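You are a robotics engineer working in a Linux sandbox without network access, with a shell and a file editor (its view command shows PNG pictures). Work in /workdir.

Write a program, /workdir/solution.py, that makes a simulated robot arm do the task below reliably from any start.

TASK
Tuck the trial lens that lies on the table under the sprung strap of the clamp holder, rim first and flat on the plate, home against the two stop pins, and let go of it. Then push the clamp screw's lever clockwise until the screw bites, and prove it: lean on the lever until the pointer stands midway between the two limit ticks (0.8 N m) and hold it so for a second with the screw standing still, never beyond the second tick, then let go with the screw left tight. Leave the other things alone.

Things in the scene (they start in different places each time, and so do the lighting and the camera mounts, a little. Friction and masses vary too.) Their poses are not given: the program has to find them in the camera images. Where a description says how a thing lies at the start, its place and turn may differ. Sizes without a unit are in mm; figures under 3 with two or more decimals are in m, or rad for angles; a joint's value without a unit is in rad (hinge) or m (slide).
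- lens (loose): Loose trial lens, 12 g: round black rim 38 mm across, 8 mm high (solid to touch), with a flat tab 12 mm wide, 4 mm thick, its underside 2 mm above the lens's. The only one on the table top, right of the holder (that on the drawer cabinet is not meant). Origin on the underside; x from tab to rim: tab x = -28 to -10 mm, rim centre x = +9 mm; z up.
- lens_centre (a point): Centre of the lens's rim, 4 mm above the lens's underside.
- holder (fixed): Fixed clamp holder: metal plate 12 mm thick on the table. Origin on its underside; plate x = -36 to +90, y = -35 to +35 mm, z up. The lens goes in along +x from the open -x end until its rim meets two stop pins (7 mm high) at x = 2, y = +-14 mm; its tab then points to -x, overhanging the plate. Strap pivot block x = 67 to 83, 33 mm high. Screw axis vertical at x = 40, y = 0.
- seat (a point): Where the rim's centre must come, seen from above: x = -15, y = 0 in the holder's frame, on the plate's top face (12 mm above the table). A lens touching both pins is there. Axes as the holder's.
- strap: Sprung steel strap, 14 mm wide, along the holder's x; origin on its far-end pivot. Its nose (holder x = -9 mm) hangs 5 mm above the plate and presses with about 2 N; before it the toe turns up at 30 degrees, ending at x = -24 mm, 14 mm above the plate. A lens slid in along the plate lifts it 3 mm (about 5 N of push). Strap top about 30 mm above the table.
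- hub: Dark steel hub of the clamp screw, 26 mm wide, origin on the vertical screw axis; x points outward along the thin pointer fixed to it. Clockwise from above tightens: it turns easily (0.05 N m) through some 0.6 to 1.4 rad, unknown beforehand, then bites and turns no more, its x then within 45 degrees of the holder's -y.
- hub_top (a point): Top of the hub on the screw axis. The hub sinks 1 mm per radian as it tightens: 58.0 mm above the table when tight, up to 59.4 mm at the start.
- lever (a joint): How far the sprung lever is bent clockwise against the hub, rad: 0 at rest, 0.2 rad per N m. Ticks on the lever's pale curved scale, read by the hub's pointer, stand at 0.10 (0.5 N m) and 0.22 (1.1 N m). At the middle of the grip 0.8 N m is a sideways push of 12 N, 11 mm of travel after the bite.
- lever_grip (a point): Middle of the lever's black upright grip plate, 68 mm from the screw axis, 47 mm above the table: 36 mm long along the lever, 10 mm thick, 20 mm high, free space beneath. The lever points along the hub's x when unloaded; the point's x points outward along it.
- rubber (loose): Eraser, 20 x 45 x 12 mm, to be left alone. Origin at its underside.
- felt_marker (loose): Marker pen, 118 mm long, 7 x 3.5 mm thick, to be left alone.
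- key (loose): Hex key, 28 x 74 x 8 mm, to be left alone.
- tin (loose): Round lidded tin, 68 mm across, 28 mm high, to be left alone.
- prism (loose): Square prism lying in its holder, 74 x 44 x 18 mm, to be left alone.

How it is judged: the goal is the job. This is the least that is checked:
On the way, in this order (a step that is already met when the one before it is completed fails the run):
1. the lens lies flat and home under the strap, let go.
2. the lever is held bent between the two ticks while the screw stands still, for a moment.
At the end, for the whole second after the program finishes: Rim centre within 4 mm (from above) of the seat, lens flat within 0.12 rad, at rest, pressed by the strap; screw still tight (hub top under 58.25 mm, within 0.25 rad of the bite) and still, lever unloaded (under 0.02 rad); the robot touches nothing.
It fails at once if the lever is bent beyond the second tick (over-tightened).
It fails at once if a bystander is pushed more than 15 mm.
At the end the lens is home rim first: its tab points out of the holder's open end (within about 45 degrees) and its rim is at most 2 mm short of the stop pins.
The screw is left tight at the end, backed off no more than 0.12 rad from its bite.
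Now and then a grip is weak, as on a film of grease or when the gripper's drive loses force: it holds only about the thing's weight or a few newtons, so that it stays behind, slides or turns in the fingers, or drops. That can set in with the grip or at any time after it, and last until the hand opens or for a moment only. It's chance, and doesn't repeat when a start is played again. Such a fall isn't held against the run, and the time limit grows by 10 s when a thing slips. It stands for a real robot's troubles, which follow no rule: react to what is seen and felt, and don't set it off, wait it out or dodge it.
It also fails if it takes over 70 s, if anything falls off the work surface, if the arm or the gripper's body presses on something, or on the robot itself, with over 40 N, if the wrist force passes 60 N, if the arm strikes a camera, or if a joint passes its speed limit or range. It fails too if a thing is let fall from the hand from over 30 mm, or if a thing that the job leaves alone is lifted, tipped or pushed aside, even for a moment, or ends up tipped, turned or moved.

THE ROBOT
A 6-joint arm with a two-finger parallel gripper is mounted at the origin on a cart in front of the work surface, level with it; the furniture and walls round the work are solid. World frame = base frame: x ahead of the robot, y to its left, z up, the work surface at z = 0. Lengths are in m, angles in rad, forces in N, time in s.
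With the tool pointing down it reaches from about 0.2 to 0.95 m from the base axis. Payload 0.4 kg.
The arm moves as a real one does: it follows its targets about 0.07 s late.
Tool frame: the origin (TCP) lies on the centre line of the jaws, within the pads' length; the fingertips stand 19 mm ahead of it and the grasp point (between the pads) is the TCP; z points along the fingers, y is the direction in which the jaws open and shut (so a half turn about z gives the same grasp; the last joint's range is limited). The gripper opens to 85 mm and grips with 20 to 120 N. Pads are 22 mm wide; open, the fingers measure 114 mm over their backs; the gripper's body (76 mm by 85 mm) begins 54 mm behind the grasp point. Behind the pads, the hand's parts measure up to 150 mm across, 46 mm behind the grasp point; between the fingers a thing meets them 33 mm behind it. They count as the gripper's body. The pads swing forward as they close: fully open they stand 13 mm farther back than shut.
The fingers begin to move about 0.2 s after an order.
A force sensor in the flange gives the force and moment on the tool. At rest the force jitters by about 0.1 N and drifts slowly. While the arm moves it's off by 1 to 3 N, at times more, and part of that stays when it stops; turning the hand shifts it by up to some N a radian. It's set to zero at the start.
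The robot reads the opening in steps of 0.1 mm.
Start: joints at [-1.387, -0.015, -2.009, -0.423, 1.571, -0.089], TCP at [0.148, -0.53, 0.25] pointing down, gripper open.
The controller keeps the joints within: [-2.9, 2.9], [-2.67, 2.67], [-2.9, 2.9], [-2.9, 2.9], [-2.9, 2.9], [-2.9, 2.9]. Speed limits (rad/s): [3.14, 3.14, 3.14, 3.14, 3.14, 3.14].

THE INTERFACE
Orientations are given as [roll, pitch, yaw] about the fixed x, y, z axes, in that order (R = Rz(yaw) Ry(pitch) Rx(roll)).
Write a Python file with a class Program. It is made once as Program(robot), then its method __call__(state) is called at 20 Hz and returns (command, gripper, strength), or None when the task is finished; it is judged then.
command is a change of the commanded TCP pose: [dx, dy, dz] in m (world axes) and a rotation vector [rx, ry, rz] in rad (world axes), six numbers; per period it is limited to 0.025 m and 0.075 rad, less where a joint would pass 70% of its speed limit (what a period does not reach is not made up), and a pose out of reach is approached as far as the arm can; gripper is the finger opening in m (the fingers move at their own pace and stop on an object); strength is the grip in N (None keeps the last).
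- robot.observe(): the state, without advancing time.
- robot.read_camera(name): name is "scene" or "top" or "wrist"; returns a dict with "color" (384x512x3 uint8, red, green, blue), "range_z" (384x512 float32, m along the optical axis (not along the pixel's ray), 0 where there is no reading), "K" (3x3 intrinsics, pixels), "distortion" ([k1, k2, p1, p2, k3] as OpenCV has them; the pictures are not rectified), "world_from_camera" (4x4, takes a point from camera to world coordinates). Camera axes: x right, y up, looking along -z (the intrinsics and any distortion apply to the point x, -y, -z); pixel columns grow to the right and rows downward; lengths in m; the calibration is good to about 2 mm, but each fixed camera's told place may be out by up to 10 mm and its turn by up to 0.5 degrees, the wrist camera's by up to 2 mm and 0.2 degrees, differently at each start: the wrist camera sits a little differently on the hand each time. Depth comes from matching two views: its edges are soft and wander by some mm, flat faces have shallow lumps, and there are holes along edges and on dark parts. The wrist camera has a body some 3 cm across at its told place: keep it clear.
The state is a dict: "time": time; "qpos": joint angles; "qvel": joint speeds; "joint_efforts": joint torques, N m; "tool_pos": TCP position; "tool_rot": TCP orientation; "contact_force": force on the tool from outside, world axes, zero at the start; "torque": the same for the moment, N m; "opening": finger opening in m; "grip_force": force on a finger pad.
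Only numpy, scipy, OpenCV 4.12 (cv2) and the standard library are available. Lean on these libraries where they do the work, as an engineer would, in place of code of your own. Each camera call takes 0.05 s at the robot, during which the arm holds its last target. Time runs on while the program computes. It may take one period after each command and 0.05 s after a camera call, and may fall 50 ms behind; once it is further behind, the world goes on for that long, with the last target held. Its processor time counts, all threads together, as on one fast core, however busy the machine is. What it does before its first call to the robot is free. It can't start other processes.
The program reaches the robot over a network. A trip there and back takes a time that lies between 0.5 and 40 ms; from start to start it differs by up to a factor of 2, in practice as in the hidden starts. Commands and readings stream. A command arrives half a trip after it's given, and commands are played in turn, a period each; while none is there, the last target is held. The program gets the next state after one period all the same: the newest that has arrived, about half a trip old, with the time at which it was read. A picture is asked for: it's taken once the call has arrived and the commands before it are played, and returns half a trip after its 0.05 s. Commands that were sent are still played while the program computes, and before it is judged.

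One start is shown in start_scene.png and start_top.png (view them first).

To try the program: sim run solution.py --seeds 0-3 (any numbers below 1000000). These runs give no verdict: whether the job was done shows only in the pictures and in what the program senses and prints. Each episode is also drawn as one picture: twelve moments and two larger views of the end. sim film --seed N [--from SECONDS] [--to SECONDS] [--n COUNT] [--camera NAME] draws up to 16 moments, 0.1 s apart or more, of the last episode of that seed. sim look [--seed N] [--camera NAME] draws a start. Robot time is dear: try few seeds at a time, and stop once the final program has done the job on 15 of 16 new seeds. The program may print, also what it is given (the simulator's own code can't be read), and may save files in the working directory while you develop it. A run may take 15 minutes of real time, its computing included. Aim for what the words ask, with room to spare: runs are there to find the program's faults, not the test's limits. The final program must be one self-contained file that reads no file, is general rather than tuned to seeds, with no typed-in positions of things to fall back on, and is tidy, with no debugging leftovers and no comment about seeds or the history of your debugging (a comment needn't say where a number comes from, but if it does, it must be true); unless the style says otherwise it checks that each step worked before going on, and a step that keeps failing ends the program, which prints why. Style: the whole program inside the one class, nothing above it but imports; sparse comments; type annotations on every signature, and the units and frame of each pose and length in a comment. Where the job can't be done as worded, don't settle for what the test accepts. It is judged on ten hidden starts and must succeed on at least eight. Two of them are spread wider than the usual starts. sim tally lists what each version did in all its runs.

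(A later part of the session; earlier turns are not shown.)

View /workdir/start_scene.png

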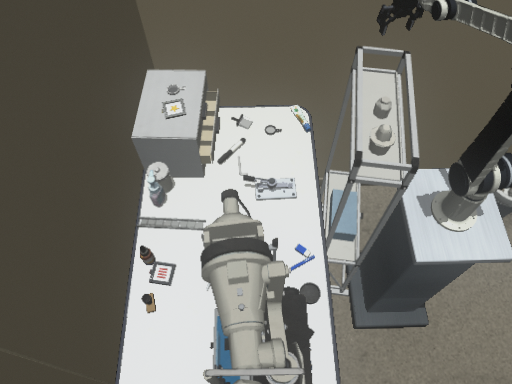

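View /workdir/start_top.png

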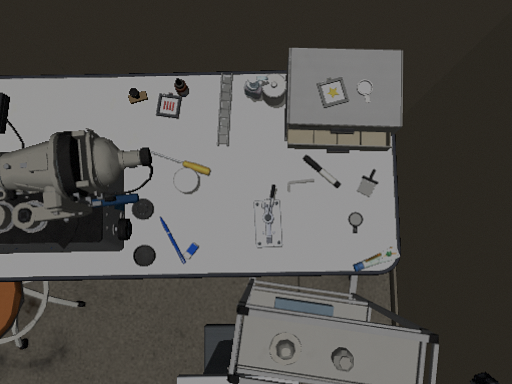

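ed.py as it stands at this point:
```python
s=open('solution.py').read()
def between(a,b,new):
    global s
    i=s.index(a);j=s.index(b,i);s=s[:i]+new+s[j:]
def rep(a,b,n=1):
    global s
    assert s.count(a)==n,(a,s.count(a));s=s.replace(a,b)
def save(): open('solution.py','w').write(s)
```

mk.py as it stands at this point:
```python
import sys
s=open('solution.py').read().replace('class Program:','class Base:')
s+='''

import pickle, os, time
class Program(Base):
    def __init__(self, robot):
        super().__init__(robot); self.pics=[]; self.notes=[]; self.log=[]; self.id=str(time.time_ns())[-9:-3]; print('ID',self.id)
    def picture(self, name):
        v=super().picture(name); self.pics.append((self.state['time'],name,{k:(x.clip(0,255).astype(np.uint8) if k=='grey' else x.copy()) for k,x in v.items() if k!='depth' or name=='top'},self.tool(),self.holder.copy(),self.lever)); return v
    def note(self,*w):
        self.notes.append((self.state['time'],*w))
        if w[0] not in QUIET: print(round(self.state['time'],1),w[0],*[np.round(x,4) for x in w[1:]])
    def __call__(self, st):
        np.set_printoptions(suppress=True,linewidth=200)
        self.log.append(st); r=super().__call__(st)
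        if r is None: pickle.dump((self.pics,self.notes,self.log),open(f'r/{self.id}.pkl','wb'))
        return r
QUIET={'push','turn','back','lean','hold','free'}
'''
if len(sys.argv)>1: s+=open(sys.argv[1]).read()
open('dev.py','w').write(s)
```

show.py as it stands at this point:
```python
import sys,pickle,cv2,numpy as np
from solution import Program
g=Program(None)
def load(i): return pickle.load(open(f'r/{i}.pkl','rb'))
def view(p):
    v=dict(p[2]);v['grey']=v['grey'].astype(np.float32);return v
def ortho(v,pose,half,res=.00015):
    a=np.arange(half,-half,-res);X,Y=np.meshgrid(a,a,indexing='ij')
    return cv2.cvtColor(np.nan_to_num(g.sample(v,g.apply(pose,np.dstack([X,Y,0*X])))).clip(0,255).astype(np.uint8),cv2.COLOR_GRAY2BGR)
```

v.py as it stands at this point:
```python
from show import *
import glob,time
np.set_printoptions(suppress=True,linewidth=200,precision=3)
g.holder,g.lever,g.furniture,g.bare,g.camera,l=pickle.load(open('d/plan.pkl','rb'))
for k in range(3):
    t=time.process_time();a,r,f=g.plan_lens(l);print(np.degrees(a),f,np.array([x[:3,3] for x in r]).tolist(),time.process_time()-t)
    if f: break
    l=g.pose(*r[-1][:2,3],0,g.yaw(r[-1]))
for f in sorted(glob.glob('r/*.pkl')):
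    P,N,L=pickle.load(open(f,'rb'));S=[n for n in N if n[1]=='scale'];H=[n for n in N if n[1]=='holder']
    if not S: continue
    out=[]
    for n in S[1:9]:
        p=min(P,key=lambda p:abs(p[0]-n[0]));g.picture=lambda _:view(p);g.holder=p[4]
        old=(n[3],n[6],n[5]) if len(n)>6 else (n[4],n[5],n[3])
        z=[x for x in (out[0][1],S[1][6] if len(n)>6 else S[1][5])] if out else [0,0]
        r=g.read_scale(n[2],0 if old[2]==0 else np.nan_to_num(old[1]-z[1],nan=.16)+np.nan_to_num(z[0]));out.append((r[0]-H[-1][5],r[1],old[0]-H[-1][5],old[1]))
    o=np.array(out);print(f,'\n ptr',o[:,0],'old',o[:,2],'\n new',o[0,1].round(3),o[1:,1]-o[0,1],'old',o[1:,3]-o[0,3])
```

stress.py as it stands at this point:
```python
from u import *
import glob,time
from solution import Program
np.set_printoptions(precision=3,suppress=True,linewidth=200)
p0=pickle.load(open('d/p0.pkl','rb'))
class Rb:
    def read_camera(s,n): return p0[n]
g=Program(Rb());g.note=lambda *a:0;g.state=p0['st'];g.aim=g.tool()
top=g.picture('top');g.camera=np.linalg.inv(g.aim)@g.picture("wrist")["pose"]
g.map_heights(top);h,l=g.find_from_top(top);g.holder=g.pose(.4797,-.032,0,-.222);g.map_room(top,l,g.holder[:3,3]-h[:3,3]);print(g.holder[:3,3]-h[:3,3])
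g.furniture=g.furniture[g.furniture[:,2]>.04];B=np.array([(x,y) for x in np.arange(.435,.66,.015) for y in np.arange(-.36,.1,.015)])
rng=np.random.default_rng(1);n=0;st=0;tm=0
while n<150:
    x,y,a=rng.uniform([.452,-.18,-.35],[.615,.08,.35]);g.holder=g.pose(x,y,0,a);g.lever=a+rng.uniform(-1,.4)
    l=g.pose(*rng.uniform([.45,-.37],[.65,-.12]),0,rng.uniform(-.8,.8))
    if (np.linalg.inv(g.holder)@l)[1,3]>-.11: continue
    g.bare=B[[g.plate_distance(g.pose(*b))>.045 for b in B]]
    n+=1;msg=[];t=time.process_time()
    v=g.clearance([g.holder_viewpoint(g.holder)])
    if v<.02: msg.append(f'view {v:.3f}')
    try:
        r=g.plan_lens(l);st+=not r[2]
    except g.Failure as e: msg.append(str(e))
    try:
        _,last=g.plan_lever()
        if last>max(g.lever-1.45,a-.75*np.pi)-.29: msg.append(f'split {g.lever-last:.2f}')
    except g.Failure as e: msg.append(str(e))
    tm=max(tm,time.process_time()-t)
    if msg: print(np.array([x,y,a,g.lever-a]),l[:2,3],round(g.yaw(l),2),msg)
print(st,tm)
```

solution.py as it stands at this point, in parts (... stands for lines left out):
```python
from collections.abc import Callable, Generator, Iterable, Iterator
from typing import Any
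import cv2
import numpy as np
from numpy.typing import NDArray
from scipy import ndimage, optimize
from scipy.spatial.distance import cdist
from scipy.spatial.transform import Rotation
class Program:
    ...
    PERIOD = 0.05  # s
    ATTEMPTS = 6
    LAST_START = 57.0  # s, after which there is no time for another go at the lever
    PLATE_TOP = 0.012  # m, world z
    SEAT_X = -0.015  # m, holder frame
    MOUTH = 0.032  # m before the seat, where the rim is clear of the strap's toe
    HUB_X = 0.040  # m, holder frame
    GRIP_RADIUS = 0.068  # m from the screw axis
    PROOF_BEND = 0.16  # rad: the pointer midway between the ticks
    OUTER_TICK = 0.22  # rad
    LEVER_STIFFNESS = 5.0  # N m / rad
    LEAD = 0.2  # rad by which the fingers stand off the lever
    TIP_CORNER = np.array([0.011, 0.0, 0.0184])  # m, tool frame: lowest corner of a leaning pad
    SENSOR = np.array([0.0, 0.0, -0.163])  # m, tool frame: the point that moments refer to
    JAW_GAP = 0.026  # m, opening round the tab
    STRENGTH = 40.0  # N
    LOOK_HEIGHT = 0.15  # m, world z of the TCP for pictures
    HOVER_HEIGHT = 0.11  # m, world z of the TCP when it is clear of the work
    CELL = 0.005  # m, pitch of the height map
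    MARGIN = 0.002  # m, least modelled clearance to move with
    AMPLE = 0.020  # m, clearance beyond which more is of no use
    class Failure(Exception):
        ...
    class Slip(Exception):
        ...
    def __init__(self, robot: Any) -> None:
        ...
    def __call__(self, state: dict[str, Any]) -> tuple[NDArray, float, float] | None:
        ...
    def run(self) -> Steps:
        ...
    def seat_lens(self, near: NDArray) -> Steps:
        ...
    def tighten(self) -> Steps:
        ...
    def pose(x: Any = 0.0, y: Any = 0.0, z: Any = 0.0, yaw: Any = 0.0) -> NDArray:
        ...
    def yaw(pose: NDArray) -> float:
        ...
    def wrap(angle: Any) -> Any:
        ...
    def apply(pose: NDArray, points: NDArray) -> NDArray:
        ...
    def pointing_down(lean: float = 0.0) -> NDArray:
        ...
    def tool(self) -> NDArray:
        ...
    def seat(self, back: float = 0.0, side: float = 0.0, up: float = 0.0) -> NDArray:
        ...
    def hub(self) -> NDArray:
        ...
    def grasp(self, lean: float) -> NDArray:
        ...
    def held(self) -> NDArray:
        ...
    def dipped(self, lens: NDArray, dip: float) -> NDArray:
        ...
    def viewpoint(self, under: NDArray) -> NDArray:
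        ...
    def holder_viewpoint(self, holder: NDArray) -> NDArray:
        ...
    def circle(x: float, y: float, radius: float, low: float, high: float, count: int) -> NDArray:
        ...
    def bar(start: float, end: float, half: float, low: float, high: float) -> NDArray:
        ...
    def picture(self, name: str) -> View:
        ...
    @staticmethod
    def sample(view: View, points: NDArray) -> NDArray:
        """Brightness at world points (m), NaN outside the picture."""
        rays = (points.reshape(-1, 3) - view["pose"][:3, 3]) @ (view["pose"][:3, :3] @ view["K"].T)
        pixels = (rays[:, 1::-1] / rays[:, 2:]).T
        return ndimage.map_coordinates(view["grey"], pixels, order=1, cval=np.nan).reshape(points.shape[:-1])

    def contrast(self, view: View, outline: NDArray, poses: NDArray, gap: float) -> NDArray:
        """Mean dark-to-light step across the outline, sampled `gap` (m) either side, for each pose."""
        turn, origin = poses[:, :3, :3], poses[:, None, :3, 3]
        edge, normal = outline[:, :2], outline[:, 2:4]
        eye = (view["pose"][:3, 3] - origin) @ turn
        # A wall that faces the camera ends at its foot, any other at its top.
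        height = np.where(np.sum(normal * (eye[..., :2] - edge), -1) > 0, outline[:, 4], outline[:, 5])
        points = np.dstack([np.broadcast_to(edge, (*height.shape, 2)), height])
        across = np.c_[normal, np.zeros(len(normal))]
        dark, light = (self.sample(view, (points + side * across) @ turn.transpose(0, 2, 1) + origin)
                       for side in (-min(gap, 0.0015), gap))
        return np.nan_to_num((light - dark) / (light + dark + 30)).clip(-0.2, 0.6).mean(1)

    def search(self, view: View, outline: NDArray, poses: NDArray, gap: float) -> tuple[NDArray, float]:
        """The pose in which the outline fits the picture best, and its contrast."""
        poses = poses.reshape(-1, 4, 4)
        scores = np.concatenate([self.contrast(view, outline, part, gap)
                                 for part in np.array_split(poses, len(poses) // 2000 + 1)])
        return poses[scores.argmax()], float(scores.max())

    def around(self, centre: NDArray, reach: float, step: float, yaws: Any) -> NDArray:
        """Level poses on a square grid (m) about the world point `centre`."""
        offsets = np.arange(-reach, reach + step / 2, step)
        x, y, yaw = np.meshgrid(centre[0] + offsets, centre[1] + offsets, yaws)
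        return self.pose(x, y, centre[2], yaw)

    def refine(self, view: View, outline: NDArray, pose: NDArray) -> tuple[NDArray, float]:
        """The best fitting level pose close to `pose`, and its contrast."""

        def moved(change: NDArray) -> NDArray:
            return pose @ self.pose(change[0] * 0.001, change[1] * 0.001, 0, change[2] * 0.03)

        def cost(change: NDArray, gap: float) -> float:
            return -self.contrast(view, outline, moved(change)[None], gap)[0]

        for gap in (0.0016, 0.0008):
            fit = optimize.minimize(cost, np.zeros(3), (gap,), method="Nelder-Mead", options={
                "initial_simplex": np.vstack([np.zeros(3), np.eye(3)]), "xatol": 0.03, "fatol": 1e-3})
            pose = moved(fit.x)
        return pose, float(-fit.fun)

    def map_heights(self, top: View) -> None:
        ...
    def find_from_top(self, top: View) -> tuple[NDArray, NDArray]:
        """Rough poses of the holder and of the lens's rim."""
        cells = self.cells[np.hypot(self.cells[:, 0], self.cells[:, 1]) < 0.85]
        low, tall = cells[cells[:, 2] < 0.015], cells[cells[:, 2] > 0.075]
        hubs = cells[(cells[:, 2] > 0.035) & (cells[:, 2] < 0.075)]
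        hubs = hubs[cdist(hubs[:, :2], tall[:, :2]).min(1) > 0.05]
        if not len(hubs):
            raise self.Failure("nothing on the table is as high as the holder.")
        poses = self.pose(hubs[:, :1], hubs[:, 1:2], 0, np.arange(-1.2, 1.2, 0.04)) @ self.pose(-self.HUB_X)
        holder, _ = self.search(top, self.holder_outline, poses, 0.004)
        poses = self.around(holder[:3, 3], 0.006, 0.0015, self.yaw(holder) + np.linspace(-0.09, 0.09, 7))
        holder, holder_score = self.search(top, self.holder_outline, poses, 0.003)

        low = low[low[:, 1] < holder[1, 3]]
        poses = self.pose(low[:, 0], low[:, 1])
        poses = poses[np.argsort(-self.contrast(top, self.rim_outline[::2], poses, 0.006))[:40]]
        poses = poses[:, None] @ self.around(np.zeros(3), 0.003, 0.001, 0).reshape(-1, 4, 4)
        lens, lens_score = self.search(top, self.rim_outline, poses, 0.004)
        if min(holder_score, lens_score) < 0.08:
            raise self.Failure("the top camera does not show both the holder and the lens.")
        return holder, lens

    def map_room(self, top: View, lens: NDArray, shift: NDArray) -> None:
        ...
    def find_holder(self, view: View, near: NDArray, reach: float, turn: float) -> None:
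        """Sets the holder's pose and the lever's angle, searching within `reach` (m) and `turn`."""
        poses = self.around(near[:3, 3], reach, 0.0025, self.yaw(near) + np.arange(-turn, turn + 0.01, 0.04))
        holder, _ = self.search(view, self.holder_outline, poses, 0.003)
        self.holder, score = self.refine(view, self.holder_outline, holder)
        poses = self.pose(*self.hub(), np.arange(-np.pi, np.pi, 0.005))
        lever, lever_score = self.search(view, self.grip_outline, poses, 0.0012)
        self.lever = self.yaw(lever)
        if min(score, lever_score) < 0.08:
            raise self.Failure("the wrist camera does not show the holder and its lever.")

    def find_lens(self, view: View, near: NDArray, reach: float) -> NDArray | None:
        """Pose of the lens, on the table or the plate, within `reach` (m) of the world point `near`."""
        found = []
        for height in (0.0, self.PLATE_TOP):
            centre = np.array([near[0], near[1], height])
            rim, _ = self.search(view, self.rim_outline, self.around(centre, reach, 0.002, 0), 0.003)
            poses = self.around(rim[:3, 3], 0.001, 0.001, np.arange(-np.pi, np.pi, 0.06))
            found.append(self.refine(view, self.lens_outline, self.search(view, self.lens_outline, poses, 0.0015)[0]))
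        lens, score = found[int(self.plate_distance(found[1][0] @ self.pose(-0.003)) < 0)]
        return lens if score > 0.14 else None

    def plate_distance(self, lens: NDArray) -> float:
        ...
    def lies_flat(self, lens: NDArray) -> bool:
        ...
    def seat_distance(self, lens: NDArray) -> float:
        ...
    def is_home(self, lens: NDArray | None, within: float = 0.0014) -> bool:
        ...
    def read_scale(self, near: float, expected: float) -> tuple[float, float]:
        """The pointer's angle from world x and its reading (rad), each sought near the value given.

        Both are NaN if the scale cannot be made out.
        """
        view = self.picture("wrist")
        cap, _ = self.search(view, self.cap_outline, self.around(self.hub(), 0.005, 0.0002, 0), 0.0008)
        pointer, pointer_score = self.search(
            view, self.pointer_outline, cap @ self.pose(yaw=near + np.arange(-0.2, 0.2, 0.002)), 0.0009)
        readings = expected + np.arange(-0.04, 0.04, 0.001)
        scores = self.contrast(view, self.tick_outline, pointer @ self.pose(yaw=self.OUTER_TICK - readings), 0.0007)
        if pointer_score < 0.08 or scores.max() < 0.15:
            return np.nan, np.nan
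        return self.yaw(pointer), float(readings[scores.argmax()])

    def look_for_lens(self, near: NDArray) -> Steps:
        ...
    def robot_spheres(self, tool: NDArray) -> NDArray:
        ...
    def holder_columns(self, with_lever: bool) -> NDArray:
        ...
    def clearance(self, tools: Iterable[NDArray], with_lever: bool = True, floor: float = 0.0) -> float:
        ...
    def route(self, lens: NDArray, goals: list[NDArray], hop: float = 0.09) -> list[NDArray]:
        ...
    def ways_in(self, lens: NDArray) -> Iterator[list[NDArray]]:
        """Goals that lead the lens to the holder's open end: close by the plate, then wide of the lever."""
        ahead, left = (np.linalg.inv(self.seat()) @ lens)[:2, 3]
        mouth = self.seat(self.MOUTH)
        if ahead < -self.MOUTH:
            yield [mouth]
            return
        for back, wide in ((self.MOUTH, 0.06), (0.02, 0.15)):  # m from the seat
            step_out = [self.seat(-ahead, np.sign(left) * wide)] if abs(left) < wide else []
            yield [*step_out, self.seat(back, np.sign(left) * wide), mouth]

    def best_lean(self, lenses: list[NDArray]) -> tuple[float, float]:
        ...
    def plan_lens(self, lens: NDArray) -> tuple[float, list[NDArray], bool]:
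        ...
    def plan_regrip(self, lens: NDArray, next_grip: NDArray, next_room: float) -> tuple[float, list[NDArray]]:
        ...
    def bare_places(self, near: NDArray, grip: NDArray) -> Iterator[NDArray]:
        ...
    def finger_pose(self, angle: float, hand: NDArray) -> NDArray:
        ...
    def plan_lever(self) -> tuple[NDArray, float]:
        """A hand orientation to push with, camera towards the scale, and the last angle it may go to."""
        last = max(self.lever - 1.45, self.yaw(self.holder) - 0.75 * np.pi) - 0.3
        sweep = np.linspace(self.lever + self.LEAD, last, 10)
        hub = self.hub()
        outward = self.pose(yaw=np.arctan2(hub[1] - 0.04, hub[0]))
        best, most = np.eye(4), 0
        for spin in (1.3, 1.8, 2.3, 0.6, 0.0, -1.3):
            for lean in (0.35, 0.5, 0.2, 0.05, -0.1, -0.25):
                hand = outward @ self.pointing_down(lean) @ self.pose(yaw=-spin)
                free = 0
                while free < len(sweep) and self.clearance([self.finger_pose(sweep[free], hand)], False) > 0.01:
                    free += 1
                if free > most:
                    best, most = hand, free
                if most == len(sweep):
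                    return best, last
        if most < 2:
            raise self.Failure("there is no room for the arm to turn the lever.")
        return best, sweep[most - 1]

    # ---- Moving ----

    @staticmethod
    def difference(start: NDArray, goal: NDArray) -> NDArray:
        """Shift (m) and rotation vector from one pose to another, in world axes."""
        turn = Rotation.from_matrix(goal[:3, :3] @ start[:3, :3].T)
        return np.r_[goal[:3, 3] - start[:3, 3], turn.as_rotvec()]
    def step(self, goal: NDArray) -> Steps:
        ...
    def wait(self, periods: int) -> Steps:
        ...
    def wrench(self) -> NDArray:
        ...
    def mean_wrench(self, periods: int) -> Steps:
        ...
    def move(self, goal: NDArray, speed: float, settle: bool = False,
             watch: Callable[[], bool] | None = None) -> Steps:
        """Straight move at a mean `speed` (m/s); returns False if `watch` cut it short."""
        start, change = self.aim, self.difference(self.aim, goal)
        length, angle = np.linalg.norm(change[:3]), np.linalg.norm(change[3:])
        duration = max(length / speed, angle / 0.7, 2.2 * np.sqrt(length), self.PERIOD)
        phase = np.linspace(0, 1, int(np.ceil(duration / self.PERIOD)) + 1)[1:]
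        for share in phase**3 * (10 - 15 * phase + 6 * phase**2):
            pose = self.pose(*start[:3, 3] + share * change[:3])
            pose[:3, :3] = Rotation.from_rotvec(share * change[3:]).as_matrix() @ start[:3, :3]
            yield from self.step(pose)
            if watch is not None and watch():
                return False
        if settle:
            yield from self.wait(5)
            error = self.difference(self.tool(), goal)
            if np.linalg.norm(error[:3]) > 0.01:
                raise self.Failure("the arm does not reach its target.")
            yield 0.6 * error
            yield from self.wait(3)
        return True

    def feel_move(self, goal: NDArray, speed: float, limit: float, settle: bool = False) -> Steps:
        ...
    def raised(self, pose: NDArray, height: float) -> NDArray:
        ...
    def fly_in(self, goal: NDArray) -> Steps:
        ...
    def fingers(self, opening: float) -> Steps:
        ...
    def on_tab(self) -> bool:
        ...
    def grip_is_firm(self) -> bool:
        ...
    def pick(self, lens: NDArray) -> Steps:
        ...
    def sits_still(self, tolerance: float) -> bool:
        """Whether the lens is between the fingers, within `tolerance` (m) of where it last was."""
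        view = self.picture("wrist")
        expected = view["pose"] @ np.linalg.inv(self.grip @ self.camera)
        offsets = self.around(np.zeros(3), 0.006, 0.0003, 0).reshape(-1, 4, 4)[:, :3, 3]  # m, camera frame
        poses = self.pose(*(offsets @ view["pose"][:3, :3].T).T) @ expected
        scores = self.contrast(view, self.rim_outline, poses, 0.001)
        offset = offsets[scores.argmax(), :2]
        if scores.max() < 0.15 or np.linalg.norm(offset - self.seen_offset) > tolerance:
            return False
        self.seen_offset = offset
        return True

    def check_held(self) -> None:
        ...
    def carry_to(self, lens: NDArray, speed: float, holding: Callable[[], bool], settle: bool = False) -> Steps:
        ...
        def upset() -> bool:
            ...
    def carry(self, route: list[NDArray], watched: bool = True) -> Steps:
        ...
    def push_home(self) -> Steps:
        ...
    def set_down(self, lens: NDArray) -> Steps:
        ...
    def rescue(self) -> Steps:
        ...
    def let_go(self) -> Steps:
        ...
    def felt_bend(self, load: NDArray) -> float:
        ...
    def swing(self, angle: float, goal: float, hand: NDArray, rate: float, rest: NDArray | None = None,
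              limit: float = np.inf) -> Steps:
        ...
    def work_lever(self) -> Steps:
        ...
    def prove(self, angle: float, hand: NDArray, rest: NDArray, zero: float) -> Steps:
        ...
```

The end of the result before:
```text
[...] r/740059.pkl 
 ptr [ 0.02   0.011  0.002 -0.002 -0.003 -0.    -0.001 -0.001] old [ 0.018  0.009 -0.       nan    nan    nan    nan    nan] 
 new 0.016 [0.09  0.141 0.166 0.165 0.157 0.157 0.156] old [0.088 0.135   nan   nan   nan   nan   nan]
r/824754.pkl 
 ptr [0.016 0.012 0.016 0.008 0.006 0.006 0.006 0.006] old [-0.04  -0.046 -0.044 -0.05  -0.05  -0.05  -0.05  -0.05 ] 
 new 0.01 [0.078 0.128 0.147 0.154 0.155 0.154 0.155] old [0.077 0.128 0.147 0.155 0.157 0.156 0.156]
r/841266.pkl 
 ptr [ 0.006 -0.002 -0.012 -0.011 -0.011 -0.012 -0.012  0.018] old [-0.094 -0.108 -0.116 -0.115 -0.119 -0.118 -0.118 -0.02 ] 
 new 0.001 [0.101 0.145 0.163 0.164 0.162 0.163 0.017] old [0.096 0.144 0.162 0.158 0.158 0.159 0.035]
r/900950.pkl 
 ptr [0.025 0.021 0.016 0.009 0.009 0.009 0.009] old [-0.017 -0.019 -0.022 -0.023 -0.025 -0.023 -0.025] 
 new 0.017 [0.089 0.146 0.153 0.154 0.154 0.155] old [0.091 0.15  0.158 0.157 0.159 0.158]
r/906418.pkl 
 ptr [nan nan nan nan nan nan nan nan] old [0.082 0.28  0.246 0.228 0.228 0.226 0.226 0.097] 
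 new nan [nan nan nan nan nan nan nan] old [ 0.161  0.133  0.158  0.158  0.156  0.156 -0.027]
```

```bash
cd /workdir; python3 - <<'E'
from ed import *
rep('((self.MOUTH, 0.06), (0.02, 0.15))','((0.02, 0.06), (0.0, 0.15))')
save()
E
python3 - <<'E'
s=open('stress.py').read()
s=s.replace("if (np.linalg.inv(g.holder)@l)[1,3]>-.11: continue","if np.linalg.norm(g.hub()[:2]-l[:2,3])<.115 or l[1,3]>y-.05: continue")
s=s.replace("r=g.plan_lens(l);st+=not r[2]","r=g.plan_lens(l);st+=not r[2]\n        if not r[2]:\n            e=r[1][-1];r=g.plan_lens(g.pose(*e[:2,3]+rng.normal(0,.001,2),0,g.yaw(e)+rng.normal(0,.02)))\n            if not r[2]: msg.append('LOOP')")
s=s.replace("[.452,-.18,-.35],[.615,.08,.35]","[.46,-.17,-.28],[.605,.06,.28]").replace("-.8,.8","-.7,.7").replace("[.45,-.37],[.65,-.12]","[.46,-.36],[.65,-.1]")
open('stress.py','w').write(s)
E
OMP_NUM_THREADS=1 python3 stress.py | grep -v split;  sim run solution.py --seeds 204,206 | grep -v drawn
```

```text
[-0.006 -0.002  0.   ]
[ 0.603 -0.169 -0.075 -0.918] [ 0.582 -0.348] -0.6 ['there is no room for the arm to turn the lever.']
[ 0.598 -0.118 -0.189 -0.513] [ 0.476 -0.191] -0.18 ['there is no room for the arm to turn the lever.']
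[0.544 0.058 0.216 0.399] [ 0.641 -0.186] -0.27 ['there is no room for the arm to turn the lever.']
[ 0.493 -0.031 -0.22  -0.773] [ 0.592 -0.145] 0.19 ['there is no room for the arm to move the lens to a better place.']
26 5.681375649
seed 204: ran (48.01 s, 0.71 s of it while the program computed)
  peaks (forces smoothed over 0.04 s; joint_speed as a share of its limit): {'wrist_N': 18.86, 'joint_speed': 0.5}
  printed:
    The lens is home, 0.4 mm from the seat.
    Held the lever at 0.79 N m, read from the scale.
    Done: the lens is home, the screw is tight and proved.
seed 206: ran (39.13 s, 0.38 s of it while the program computed)
  peaks (forces smoothed over 0.04 s; joint_speed as a share of its limit): {'wrist_N': 15.75, 'joint_speed': 0.47}
  printed:
    The lens is home, 0.3 mm from the seat.
    Held the lever at 0.78 N m, read from the scale.
    Done: the lens is home, the screw is tight and proved.
2 run
```

```bash
cd /workdir; python3 - <<'E'
from ed import *
between('        best, most = np.eye(4), 0\n','    # ---- Moving','''        hands = [outward @ self.pointing_down(lean) @ self.pose(yaw=-spin)
                 for spin in (1.3, 1.8, 2.3, 0.6, 0.0, -1.3) for lean in (0.35, 0.5, 0.2, 0.05, -0.1, -0.25, -0.4)]
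        for room in (0.01, 0.004):  # m
            reaches = []
            for hand in hands:
                reaches.append(next((k for k, angle in enumerate(sweep)
                                     if self.clearance([self.finger_pose(angle, hand)], False) < room), len(sweep)))
                if reaches[-1] == len(sweep):
                    return hand, last
            if max(reaches) > 2:
                return hands[np.argmax(reaches)], sweep[max(reaches) - 1]
        raise self.Failure("there is no room for the arm to turn the lever.")

''')
save()
E
OMP_NUM_THREADS=1 python3 stress.py; md5sum solution.py; sim run solution.py --seeds 300-307 | grep -v drawn
```

```text
[-0.006 -0.002  0.   ]
[ 0.581 -0.156  0.182 -0.77 ] [ 0.531 -0.278] 0.27 ['split 1.53']
[ 0.583 -0.141  0.131 -0.737] [ 0.535 -0.3  ] 0.48 ['split 1.53']
[ 0.581 -0.157 -0.064 -0.215] [ 0.578 -0.295] -0.14 ['split 1.32']
[ 0.603 -0.169 -0.075 -0.918] [ 0.582 -0.348] -0.6 ['split 0.45']
[0.507 0.047 0.261 0.389] [ 0.468 -0.145] 0.61 ['split 1.32']
[ 0.598 -0.118 -0.189 -0.513] [ 0.476 -0.191] -0.18 ['split 0.67']
[0.544 0.058 0.216 0.399] [ 0.641 -0.186] -0.27 ['split 0.67']
[ 0.493 -0.031 -0.22  -0.773] [ 0.592 -0.145] 0.19 ['there is no room for the arm to move the lens to a better place.']
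26 5.041771778999998
0165cdf032848b13460b065b60ef26a3  solution.py
seed 300: ran (39.39 s, 0.58 s of it while the program computed)
  peaks (forces smoothed over 0.04 s; joint_speed as a share of its limit): {'wrist_N': 15.22, 'joint_speed': 0.42}
  printed:
    The lens is home, 0.1 mm from the seat.
    Held the lever at 0.79 N m, read from the scale.
    Done: the lens is home, the screw is tight and proved.
seed 301: ran (9.42 s, 0.63 s of it while the program computed)
  peaks (forces smoothed over 0.04 s; joint_speed as a share of its limit): {'wrist_N': 1.63, 'joint_speed': 0.32}
  printed:
    Stopped: the lens is nowhere to be seen.
seed 302: ran (38.32 s, 0.4 s of it while the program computed)
  peaks (forces smoothed over 0.04 s; joint_speed as a share of its limit): {'wrist_N': 16.79, 'joint_speed': 0.46}
  printed:
    The lens is home, 0.2 mm from the seat.
    Held the lever at 0.77 N m, read from the scale.
    Done: the lens is home, the screw is tight and proved.
seed 303: ran (43.56 s, 0.72 s of it while the program computed)
  peaks (forces smoothed over 0.04 s; joint_speed as a share of its limit): {'wrist_N': 13.39, 'joint_speed': 0.44}
  printed:
    Trying again: the grip gave way or the lens met something.
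    The lens is home, 0.2 mm from the seat.
    Held the lever at 0.78 N m, read from the scale.
    Done: the lens is home, the screw is tight and proved.
seed 304: ran (41.93 s, 0.41 s of it while the program computed)
  peaks (forces smoothed over 0.04 s; joint_speed as a share of its limit): {'wrist_N': 15.41, 'joint_speed': 0.45}
  printed:
    The lens is home, 0.3 mm from the seat.
    Held the lever at 0.79 N m, read from the scale.
    Done: the lens is home, the screw is tight and proved.
seed 305: ran (35.61 s, 0.47 s of it while the program computed)
  peaks (forces smoothed over 0.04 s; joint_speed as a share of its limit): {'wrist_N': 13.58, 'joint_speed': 0.39}
  printed:
    The lens is home, 0.4 mm from the seat.
    Held the lever at 0.81 N m, by force alone: the scale is hidden.
    Done: the lens is home, the screw is tight and proved.
seed 306: ran (39.99 s, 0.45 s of it while the program computed)
  peaks (forces smoothed over 0.04 s; joint_speed as a share of its limit): {'wrist_N': 18.56, 'joint_speed': 0.44}
  printed:
    The lens is home, 0.2 mm from the seat.
    Held the lever at 0.77 N m, read from the scale.
    Done: the lens is home, the screw is tight and proved.
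seed 307: ran (42.31 s, 0.38 s of it while the program computed)
  peaks (forces smoothed over 0.04 s; joint_speed as a share of its limit): {'wrist_N': 14.72, 'joint_speed': 0.43}
  printed:
    The lens is home, 0.3 mm from the seat.
    Held the lever at 0.76 N m, read from the scale.
    Done: the lens is home, the screw is tight and proved.
8 run
```

View /workdir/pics/film_66_301.png

```bash
cd /workdir; ls pics | grep _301; python3 mk.py hook.py; sim run dev.py --seeds 301
```

```text
The path /workdir/pics/film_66_301.png does not exist. Please provide a valid path.
```

```text
film_72_301.png
seed 301: ran (9.27 s, 0.49 s of it while the program computed)
  peaks (forces smoothed over 0.04 s; joint_speed as a share of its limit): {'wrist_N': 1.63, 'joint_speed': 0.32}
  printed:
    ID 671345
    5.1 holder [ 0.5418 -0.0356] -0.0072 0 -0.2966
    Stopped: the lens is nowhere to be seen.
seed 301 drawn, picture: /workdir/pics/film_73_301.png
1 run
```

```bash
cd /workdir; cat > v.py <<'E'
from show import *
np.set_printoptions(suppress=True,linewidth=200,precision=3)
P,N,L=load('671345');top=view(P[0]);g.aim=P[0][3];g.camera=np.linalg.inv(P[1][3])@P[1][2]['pose']
g.map_heights(top);h,l=g.find_from_top(top);print(h[:3,3],l[:3,3],g.contrast(top,g.rim_outline,l[None],.004))
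X,Y=np.meshgrid(np.arange(.9,.3,-.001),np.arange(.15,-.5,-.001),indexing='ij')
im=cv2.cvtColor(np.nan_to_num(g.sample(top,np.dstack([X,Y,0*X]))).clip(0,255).astype(np.uint8),cv2.COLOR_GRAY2BGR)
cv2.circle(im,(int((.15-l[1,3])/.001),int((.9-l[0,3])/.001)),25,(0,0,255))
cv2.imwrite('v.png',np.hstack([im[:600],cv2.resize(cv2.cvtColor(P[3][2]['grey'],cv2.COLOR_GRAY2BGR),(800,600))]))
E
python3 v.py
```

View /workdir/v.png

```text
[ 0.537 -0.05   0.   ] [ 0.483 -0.182  0.   ] [0.288]
```

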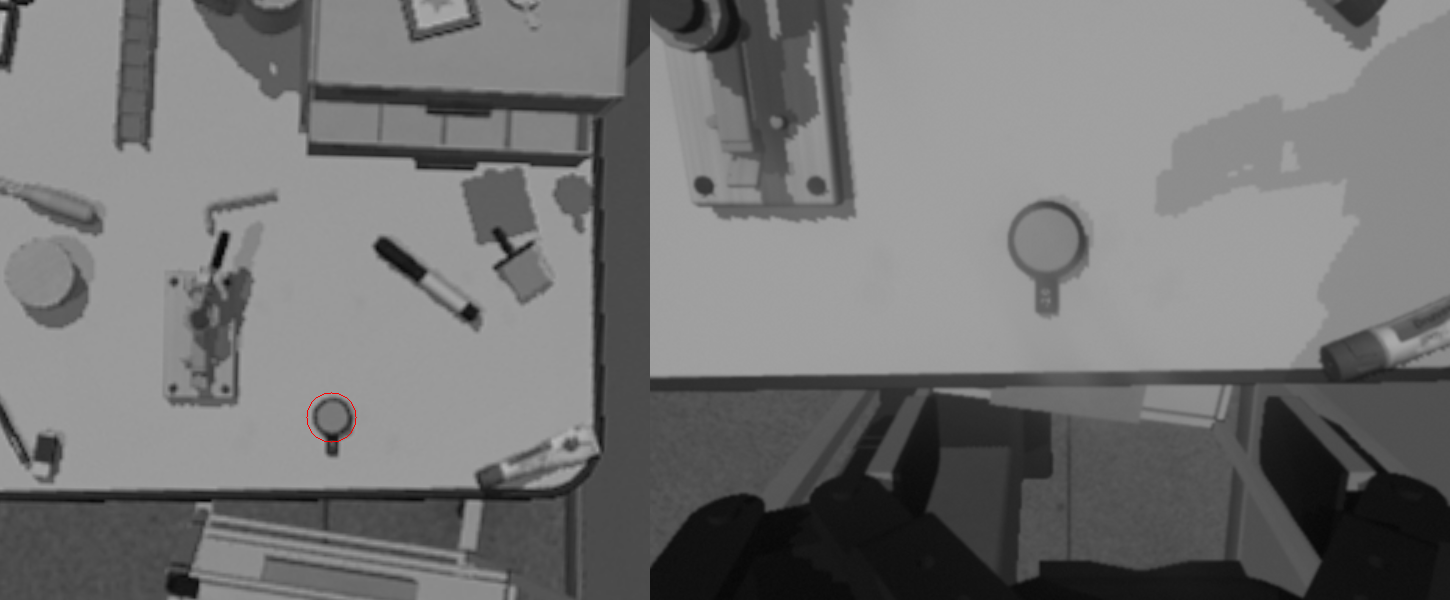

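```bash
cd /workdir; cp solution.py old.py; python3 - <<'E'
from ed import *
rep('''    def contrast(self, view: View, outline: NDArray, poses: NDArray, gap: float) -> NDArray:
        """Mean dark-to-light step across the outline, sampled `gap` (m) either side, for each pose."""''','''    def edge_steps(self, view: View, outline: NDArray, poses: NDArray, gap: float) -> NDArray:
        """Dark-to-light step, sampled `gap` (m) either side, for each pose and each point of the outline."""''')
between('        return np.nan_to_num((light - dark)','    def around','''        return np.nan_to_num((light - dark) / (light + dark + 30))

    def contrast(self, view: View, outline: NDArray, poses: NDArray, gap: float) -> NDArray:
        """Score for each pose that peaks sharply on the edges."""
        return self.edge_steps(view, outline, poses, gap).clip(-0.2, 0.6).mean(1)

    def agreement(self, view: View, outline: NDArray, poses: NDArray, gap: float) -> NDArray:
        """Score for each pose: roughly the share of the outline that shows, even faintly through glare."""
        return np.tanh(self.edge_steps(view, outline, poses, gap) / 0.08).mean(1)

    def search(self, view: View, outline: NDArray, poses: NDArray, gap: float,
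               measure: Callable[..., NDArray] | None = None) -> tuple[NDArray, float]:
        """The pose in which the outline fits the picture best, and its score: by default its agreement."""
        poses = poses.reshape(-1, 4, 4)
        scores = np.concatenate([(measure or self.agreement)(view, outline, part, gap)
                                 for part in np.array_split(poses, len(poses) // 2000 + 1)])
        return poses[scores.argmax()], float(scores.max())

''')
rep('close to `pose`, and its contrast.','close to `pose`, and its agreement.')
rep('return pose, float(-fit.fun)','return pose, float(self.agreement(view, outline, pose[None], 0.0012)[0])')
rep('-self.contrast(top, self.rim_outline[::2]','-self.agreement(top, self.rim_outline[::2]')
rep('lever, lever_score = self.search(view, self.grip_outline, poses, 0.0012)','''lever, lever_score = self.search(view, self.grip_outline, poses, 0.002)
        poses = lever @ self.pose(yaw=np.arange(-0.04, 0.04, 0.004))
        lever, _ = self.search(view, self.grip_outline, poses, 0.0012, self.contrast)''')
rep('self.around(self.hub(), 0.005, 0.0002, 0), 0.0008)','self.around(self.hub(), 0.005, 0.0002, 0), 0.0008, self.contrast)')
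rep('np.arange(-0.2, 0.2, 0.002)), 0.0009)','np.arange(-0.2, 0.2, 0.002)), 0.0009, self.contrast)')
save()
E
cat > v.py <<'E'
from show import *
import glob,re,old
np.set_printoptions(suppress=True,linewidth=220,precision=2)
g0=old.Program(None)
def haze(v,P,a,s=45):
    v=dict(v);r=(P-v['pose'][:3,3])@v['pose'][:3,:3]@v['K'].T;u=r[:2]/r[2]
    Y,X=np.mgrid[:384,:512];G=a*np.exp(-((X-u[0])**2+(Y-u[1])**2)/2/s**2)
    v['grey']=(v['grey']*(1-G)+G*165+np.random.randn(384,512)).astype(np.float32);return v
sc=[];R=g.refine
def rf(*a):
    r=R(*a);sc.append(r[1]);return r
g.refine=rf
S=g.search;ss=[]
def se(*a):
    r=S(*a);ss.append(r[1]);return r
g.search=se
for f in sorted(glob.glob('r/*.pkl')):
    P,N,L=pickle.load(open(f,'rb'));H=[n for n in N if n[1]=='holder']
    h=g.pose(*H[0][2],0,H[0][3]);g.holder=g0.holder=h;v=view(P[2]);out=[]
    sc.clear();g.find_lens(v,g.seat()[:3,3],.04);g.find_lens(v,(h@g.pose(.1,.08))[:3,3],.06);s=f'{f} false {max(sc):.2f}'
    g.aim=P[0][3];g.camera=np.linalg.inv(P[1][3])@P[1][2]['pose'];top=view(P[0]);g.map_heights(top);rh,rl=g.find_from_top(top);near=rl[:3,3]+h[:3,3]-rh[:3,3]
    ref=g.find_lens(view(P[3]),near,.04)
    for a in (0,.75):
        sc.clear();ss.clear();g.find_holder(haze(v,g.hub(),a),h@g.pose(.004,.003,0,.03),.03,.25);s+=f' | h {sc[0]:.2f} e{np.linalg.norm((g.holder-h)[:2,3])*1000:.1f} lev {ss[1]:.2f} {g.lever-H[0][5]:.2f}'
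        sc.clear();l=g.find_lens(haze(view(P[3]),near,a),near,.04);s+=f' lens {sc[0]:.2f} e{np.linalg.norm((l-ref)[:2,3])*1000:.1f} {g.yaw(l)-g.yaw(ref):.2f}'
        if len(H)>1:
            p=min(P,key=lambda p:abs(p[0]-H[-1][0]));w=haze(view(p),g.seat()[:3,3],a);g.find_holder(w,h,.004,.02);sc.clear();l=g.find_lens(w,g.seat()[:3,3],.04);s+=f' home {sc[1]:.2f} {g.seat_distance(l)*1000:.1f}'
    print(s)
p0=pickle.load(open('d/p0.pkl','rb'))
for f in sorted(glob.glob('d/t*.pkl')):
    c=pickle.load(open(f,'rb'))
    class Rb:
        def read_camera(s,n): return c
    g.robot=g0.robot=Rb();top=g.picture('top');g.map_heights(top);g0.cells=g.cells;h0,l0=g0.find_from_top(top);s=f
    for a in (0,.7):
        ss.clear();h,l=g.find_from_top(haze(haze(top,h0[:3,3],a,25),l0[:3,3],a,25));s+=f' | {ss[1]:.2f} {ss[2]:.2f} e {np.linalg.norm((h-h0)[:2,3])*1000:.0f} {g.yaw(h)-g.yaw(h0):.2f} {np.linalg.norm((l-l0)[:2,3])*1000:.0f}'
    print(s)
P=load('671345')[0];cv2.imwrite('v.png',np.hstack([p[2]['grey'] for p in P[1:4]]))
E
OMP_NUM_THREADS=1 python3 v.py
```

View /workdir/v.png

```text
r/083230.pkl false 0.29 | h 0.73 e0.5 lev 1.00 -0.00 lens 1.00 e0.0 -0.00 home 0.88 0.4 | h 0.66 e1.4 lev 1.00 -0.02 lens 0.78 e0.1 0.00 home 0.55 0.5
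r/197669.pkl false 0.34 | h 1.00 e0.0 lev 1.00 0.00 lens 1.00 e0.0 -0.00 home 0.89 0.3 | h 0.90 e0.1 lev 1.00 -0.00 lens 0.86 e0.1 -0.00 home 0.68 0.1
r/211581.pkl false 0.34 | h 1.00 e0.0 lev 1.00 0.00 lens 1.00 e0.0 -0.00 home 0.88 0.4 | h 0.87 e0.1 lev 1.00 0.00 lens 0.74 e0.0 0.00 home 0.61 0.4
r/219486.pkl false 0.34 | h 0.81 e0.0 lev 1.00 -0.00 lens 1.00 e0.0 0.00 home 0.95 0.1 | h 0.74 e0.1 lev 1.00 -0.00 lens 0.89 e0.1 0.00 home 0.72 0.2
r/270139.pkl false 0.39 | h 0.91 e0.0 lev 1.00 -0.00 lens 1.00 e0.0 0.00 home 0.88 0.8 | h 0.80 e0.1 lev 1.00 0.00 lens 0.86 e0.0 -0.00 home 0.71 0.3
r/348781.pkl false 0.35 | h 0.95 e0.6 lev 1.00 -0.00 lens 1.00 e0.1 0.00 home 0.88 0.1 | h 0.81 e0.7 lev 1.00 -0.00 lens 0.84 e0.0 0.00 home 0.71 0.2
r/350876.pkl false 0.33 | h 0.82 e0.0 lev 1.00 -0.00 lens 1.00 e0.0 -0.00 home 0.87 0.3 | h 0.57 e1.2 lev 0.94 -0.04 lens 0.72 e0.1 -0.01 home 0.53 0.3
r/445537.pkl false 0.34 | h 0.82 e0.0 lev 1.00 -0.00 lens 1.00 e0.0 -0.00 home 0.25 32.3 | h 0.56 e1.3 lev 0.98 -0.04 lens 0.73 e0.1 -0.00 home 0.21 33.0
r/454416.pkl false 0.31 | h 0.99 e0.0 lev 1.00 -0.00 lens 1.00 e0.0 -0.00 | h 0.88 e0.1 lev 1.00 -0.00 lens 0.84 e0.0 -0.00
r/671345.pkl false 0.33 | h 0.92 e0.0 lev 1.00 -0.00 lens 0.94 e0.0 0.00 | h 0.76 e0.1 lev 0.99 -0.00 lens 0.56 e0.1 -0.00
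r/691125.pkl false 0.31 | h 1.00 e0.0 lev 0.99 -0.00 lens 1.00 e0.0 -0.00 home 0.88 0.2 | h 0.92 e0.1 lev 0.99 -0.00 lens 0.86 e0.2 0.00 home 0.66 0.7
r/740059.pkl false 0.29 | h 0.77 e0.0 lev 1.00 0.00 lens 1.00 e0.0 -0.00 home 0.89 0.1 | h 0.65 e0.1 lev 0.99 -0.00 lens 0.75 e0.1 -0.00 home 0.55 0.2
r/746740.pkl false 0.29 | h 0.73 e0.6 lev 1.00 -0.01 lens 1.00 e0.0 -0.00 | h 0.66 e1.4 lev 1.00 -0.02 lens 0.78 e0.0 -0.00
r/754978.pkl false 0.38 | h 0.96 e0.7 lev 1.00 -0.00 lens 1.00 e0.0 -0.00 | h 0.84 e0.7 lev 1.00 -0.00 lens 0.84 e0.1 -0.00
r/758449.pkl false 0.33 | h 0.92 e0.1 lev 1.00 -0.00 lens 1.00 e0.0 0.00 home 0.88 0.5 | h 0.82 e0.1 lev 1.00 0.00 lens 0.78 e0.1 0.00 home 0.54 0.8
r/794353.pkl false 0.33 | h 1.00 e0.0 lev 1.00 0.00 lens 1.00 e0.0 -0.00 home 0.88 0.3 | h 0.87 e0.1 lev 1.00 0.00 lens 0.74 e0.1 -0.00 home 0.61 0.4
r/824754.pkl false 0.32 | h 0.84 e0.0 lev 1.00 -0.00 lens 1.00 e0.0 -0.00 home 0.89 0.1 | h 0.75 e0.1 lev 1.00 -0.00 lens 0.84 e0.1 -0.00 home 0.72 0.1
r/841266.pkl false 0.29 | h 0.80 e0.0 lev 1.00 0.00 lens 0.99 e0.0 -0.00 home 0.91 0.2 | h 0.68 e0.1 lev 0.99 -0.00 lens 0.75 e0.1 0.00 home 0.60 0.2
r/844069.pkl false 0.35 | h 1.00 e0.0 lev 1.00 -0.00 lens 1.00 e0.0 -0.00 home 0.87 0.4 | h 0.88 e0.1 lev 1.00 0.00 lens 0.74 e0.0 -0.00 home 0.61 0.6
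r/891844.pkl false 0.30 | h 0.79 e0.1 lev 1.00 0.00 lens 1.00 e0.0 0.00 home 0.87 0.4 | h 0.70 e0.1 lev 1.00 0.00 lens 0.84 e0.1 0.00 home 0.73 0.1
r/900950.pkl false 0.34 | h 0.82 e0.0 lev 1.00 -0.00 lens 1.00 e0.0 0.00 home 0.87 0.0 | h 0.57 e1.2 lev 0.93 -0.03 lens 0.73 e0.1 -0.00 home 0.52 0.2
r/906418.pkl false 0.35 | h 0.99 e0.0 lev 1.00 0.00 lens 1.00 e0.0 0.00 home 0.84 0.2 | h 0.86 e0.0 lev 1.00 0.00 lens 0.72 e0.1 0.00 home 0.60 0.5
r/958081.pkl false 0.32 | h 0.98 e0.0 lev 1.00 -0.00 lens 1.00 e0.0 0.00 home 0.87 0.8 | h 0.84 e0.1 lev 1.00 -0.00 lens 0.85 e0.1 0.00 home 0.70 0.7
d/t0_60088092.pkl | 0.79 0.96 e 0 0.00 0 | 0.61 0.66 e 0 0.00 1
d/t10_61678556.pkl | 0.95 1.00 e 2 0.01 1 | 0.74 0.69 e 1 -0.02 1
d/t11_60247603.pkl | 0.84 0.98 e 1 0.00 0 | 0.62 0.66 e 0 0.00 0
d/t12_59054636.pkl | 0.81 0.99 e 2 0.00 1 | 0.65 0.69 e 2 0.00 0
d/t13_52001037.pkl | 0.77 0.99 e 0 0.01 0 | 0.60 0.65 e 0 0.00 0
d/t14_56344790.pkl | 0.78 1.00 e 0 0.00 0 | 0.63 0.68 e 0 0.00 0
d/t15_55667973.pkl | 0.82 0.98 e 0 0.00 0 | 0.63 0.69 e 0 0.00 0
d/t16_54377857.pkl | 0.96 0.97 e 0 0.01 1 | 0.69 0.53 e 0 0.00 0
d/t17_55455077.pkl | 0.88 0.97 e 0 -0.01 0 | 0.64 0.61 e 0 0.00 0
d/t18_60672100.pkl | 0.96 0.99 e 0 -0.01 0 | 0.73 0.64 e 2 -0.01 0
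d/t19_52934773.pkl | 0.72 0.99 e 0 -0.03 0 | 0.49 0.56 e 0 0.00 0
d/t1_51889050.pkl | 0.94 0.95 e 0 0.00 1 | 0.75 0.61 e 0 0.00 0
d/t2_57390443.pkl | 0.97 0.99 e 0 0.00 1 | 0.80 0.69 e 0 0.00 0
d/t3_53043461.pkl | 0.87 0.99 e 0 0.03 0 | 0.63 0.62 e 0 0.00 0
d/t4_60654151.pkl | 0.92 0.99 e 2 0.01 1 | 0.74 0.71 e 1 -0.02 0
d/t5_57866260.pkl | 0.76 0.99 e 0 0.02 1 | 0.60 0.72 e 0 0.03 1
d/t6_63035408.pkl | 0.95 0.99 e 1 0.00 1 | 0.76 0.68 e 0 -0.02 1
d/t7_56742875.pkl | 0.91 1.00 e 1 0.01 0 | 0.71 0.73 e 1 0.01 0
d/t8_58177596.pkl | 0.78 0.99 e 0 0.00 0 | 0.61 0.69 e 0 0.00 0
d/t9_59858062.pkl | 0.96 0.97 e 0 0.00 1 | 0.78 0.60 e 0 0.00 0
```

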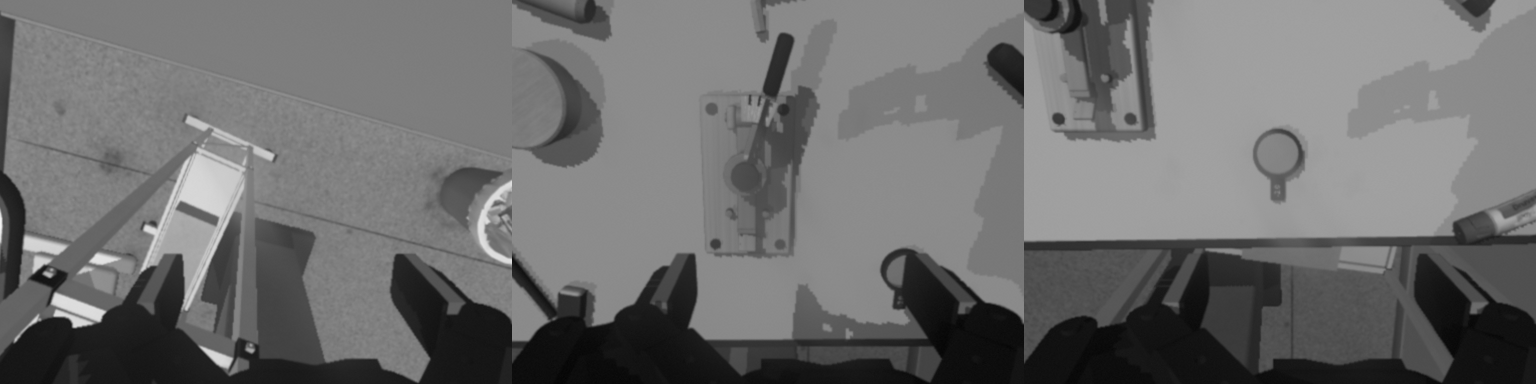

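```bash
cd /workdir; python3 - <<'E'
from ed import *
rep('min(holder_score, lens_score) < 0.08','min(holder_score, lens_score) < 0.35')
rep('min(score, lever_score) < 0.08','min(score, lever_score) < 0.35')
rep('lens if score > 0.14 else','lens if score > 0.45 else')
rep('pointer_score < 0.08 or scores.max() < 0.15','pointer_score < 0.05 or scores.max() < 0.08')
between('        scores = self.contrast(view, self.rim_outline, poses, 0.001)','            return False\n        self.seen_offset','''        best = self.contrast(view, self.rim_outline, poses, 0.001).argmax()
        offset = offsets[best, :2]
        shows = self.agreement(view, self.rim_outline, poses[[best]], 0.0015)[0] > 0.45
        if not shows or np.linalg.norm(offset - self.seen_offset) > tolerance:
''')
save()
E
cat > v.py <<'E'
from show import *
import glob
exec(open('hz.py').read())
A=g.agreement;sc=[]
def ag(*a):
    r=A(*a);sc.append(r[0]);return r
g.agreement=ag
for f in sorted(glob.glob('r/*.pkl')):
    P,N,L=pickle.load(open(f,'rb'));g.camera=np.linalg.inv(P[1][3])@P[1][2]['pose'];o=[]
    for n in [n for n in N if n[1]=='held']:
        p=min(P,key=lambda p:abs(p[0]-n[0]));g.grip=g.grasp(np.arccos(-p[3][2,2]));e=p[3]@np.linalg.inv(g.grip);r=[]
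        for a in (0,.7):
            g.picture=lambda _:haze(view(p),e[:3,3],a,60);g.sits_still(np.inf);r+=[sc[-1],*g.seen_offset*1000]
        o.append(r)
    if o: o=np.array(o);print(f,o[:,0].min().round(2),o[:,3].min().round(2),np.abs(o[:,1:3]-o[:,4:6]).max().round(1))
E
cat > hz.py <<'E'
def haze(v,P,a,s=45):
    v=dict(v);r=(P-v['pose'][:3,3])@v['pose'][:3,:3]@v['K'].T;u=r[:2]/r[2]
    Y,X=np.mgrid[:384,:512];G=a*np.exp(-((X-u[0])**2+(Y-u[1])**2)/2/s**2)
    v['grey']=(v['grey']*(1-G)+G*165+np.random.randn(384,512)).astype(np.float32);return v
E
python3 v.py; awk 'length>120' solution.py; python3 mk.py hook.py; sim run dev.py --seeds 301
```

```text
r/083230.pkl 0.78 0.65 0.3
r/197669.pkl 0.68 0.62 0.3
r/211581.pkl 0.83 0.72 0.3
r/219486.pkl 0.84 0.78 0.3
r/270139.pkl 0.79 0.79 0.3
r/348781.pkl 0.81 0.74 0.0
r/350876.pkl 0.78 0.7 0.3
r/445537.pkl 1.0 0.89 0.3
r/691125.pkl 0.81 0.79 0.0
r/740059.pkl 0.85 0.76 0.3
r/746740.pkl 0.99 0.87 0.3
r/758449.pkl 0.84 0.74 0.3
r/794353.pkl 0.82 0.72 0.3
r/824754.pkl 0.84 0.76 0.3
r/841266.pkl 0.87 0.76 0.0
r/844069.pkl 0.84 0.72 0.3
r/891844.pkl 0.81 0.81 0.0
r/900950.pkl 0.79 0.71 0.3
r/906418.pkl 0.79 0.73 0.0
r/958081.pkl 0.83 0.81 0.0
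seed 301: ran (36.78 s, 0.4 s of it while the program computed)
  peaks (forces smoothed over 0.04 s; joint_speed as a share of its limit): {'wrist_N': 15.73, 'joint_speed': 0.46}
  printed:
    ID 890021
    5.0 holder [ 0.5418 -0.0355] -0.0078 0 -0.3016
    6.5 plan [ 0.4868 -0.1674  0.    ] 0.0028 28.0 3 1 0.02
    10.4 held [ 0.0006 -0.0003] 0.0085 38.94 [-0.039  -0.1323  0.006 ]
    11.3 held [ 0.0006 -0.0003] 0.0085 38.9516 [-0.0355 -0.0661  0.006 ]
    12.2 held [ 0.0006 -0.0003] 0.0085 38.9597 [-0.032  0.     0.006]
    13.1 held [ 0.0009 -0.0006] 0.0085 38.9609 [-0.025   0.0006  0.0004]
    19.1 holder [ 0.5418 -0.0358] -0.0113 0 -0.2966
    The lens is home, 0.1 mm from the seat.
    22.1 scale -0.1966 0.0 nan nan
    27.7 scale -1.3261 0.0 -1.3101 0.017
    28.9 scale -1.3393 0.121 -1.3333 0.108
    30.0 scale -1.3517 0.1654 -1.3417 0.1604
    30.6 scale -1.3636 0.1688 -1.3436 0.1708
    30.9 scale -1.3602 0.1734 -1.3422 0.1724
    31.3 scale -1.3598 0.1727 -1.3418 0.1727
    31.7 scale -1.361 0.1718 -1.341 0.1738
    Held the lever at 0.78 N m, read from the scale.
    35.4 holder [ 0.5419 -0.0357] -0.007 0 -1.3436
    Done: the lens is home, the screw is tight and proved.
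seed 301 drawn, picture: /workdir/pics/film_74_301.png
1 run
```

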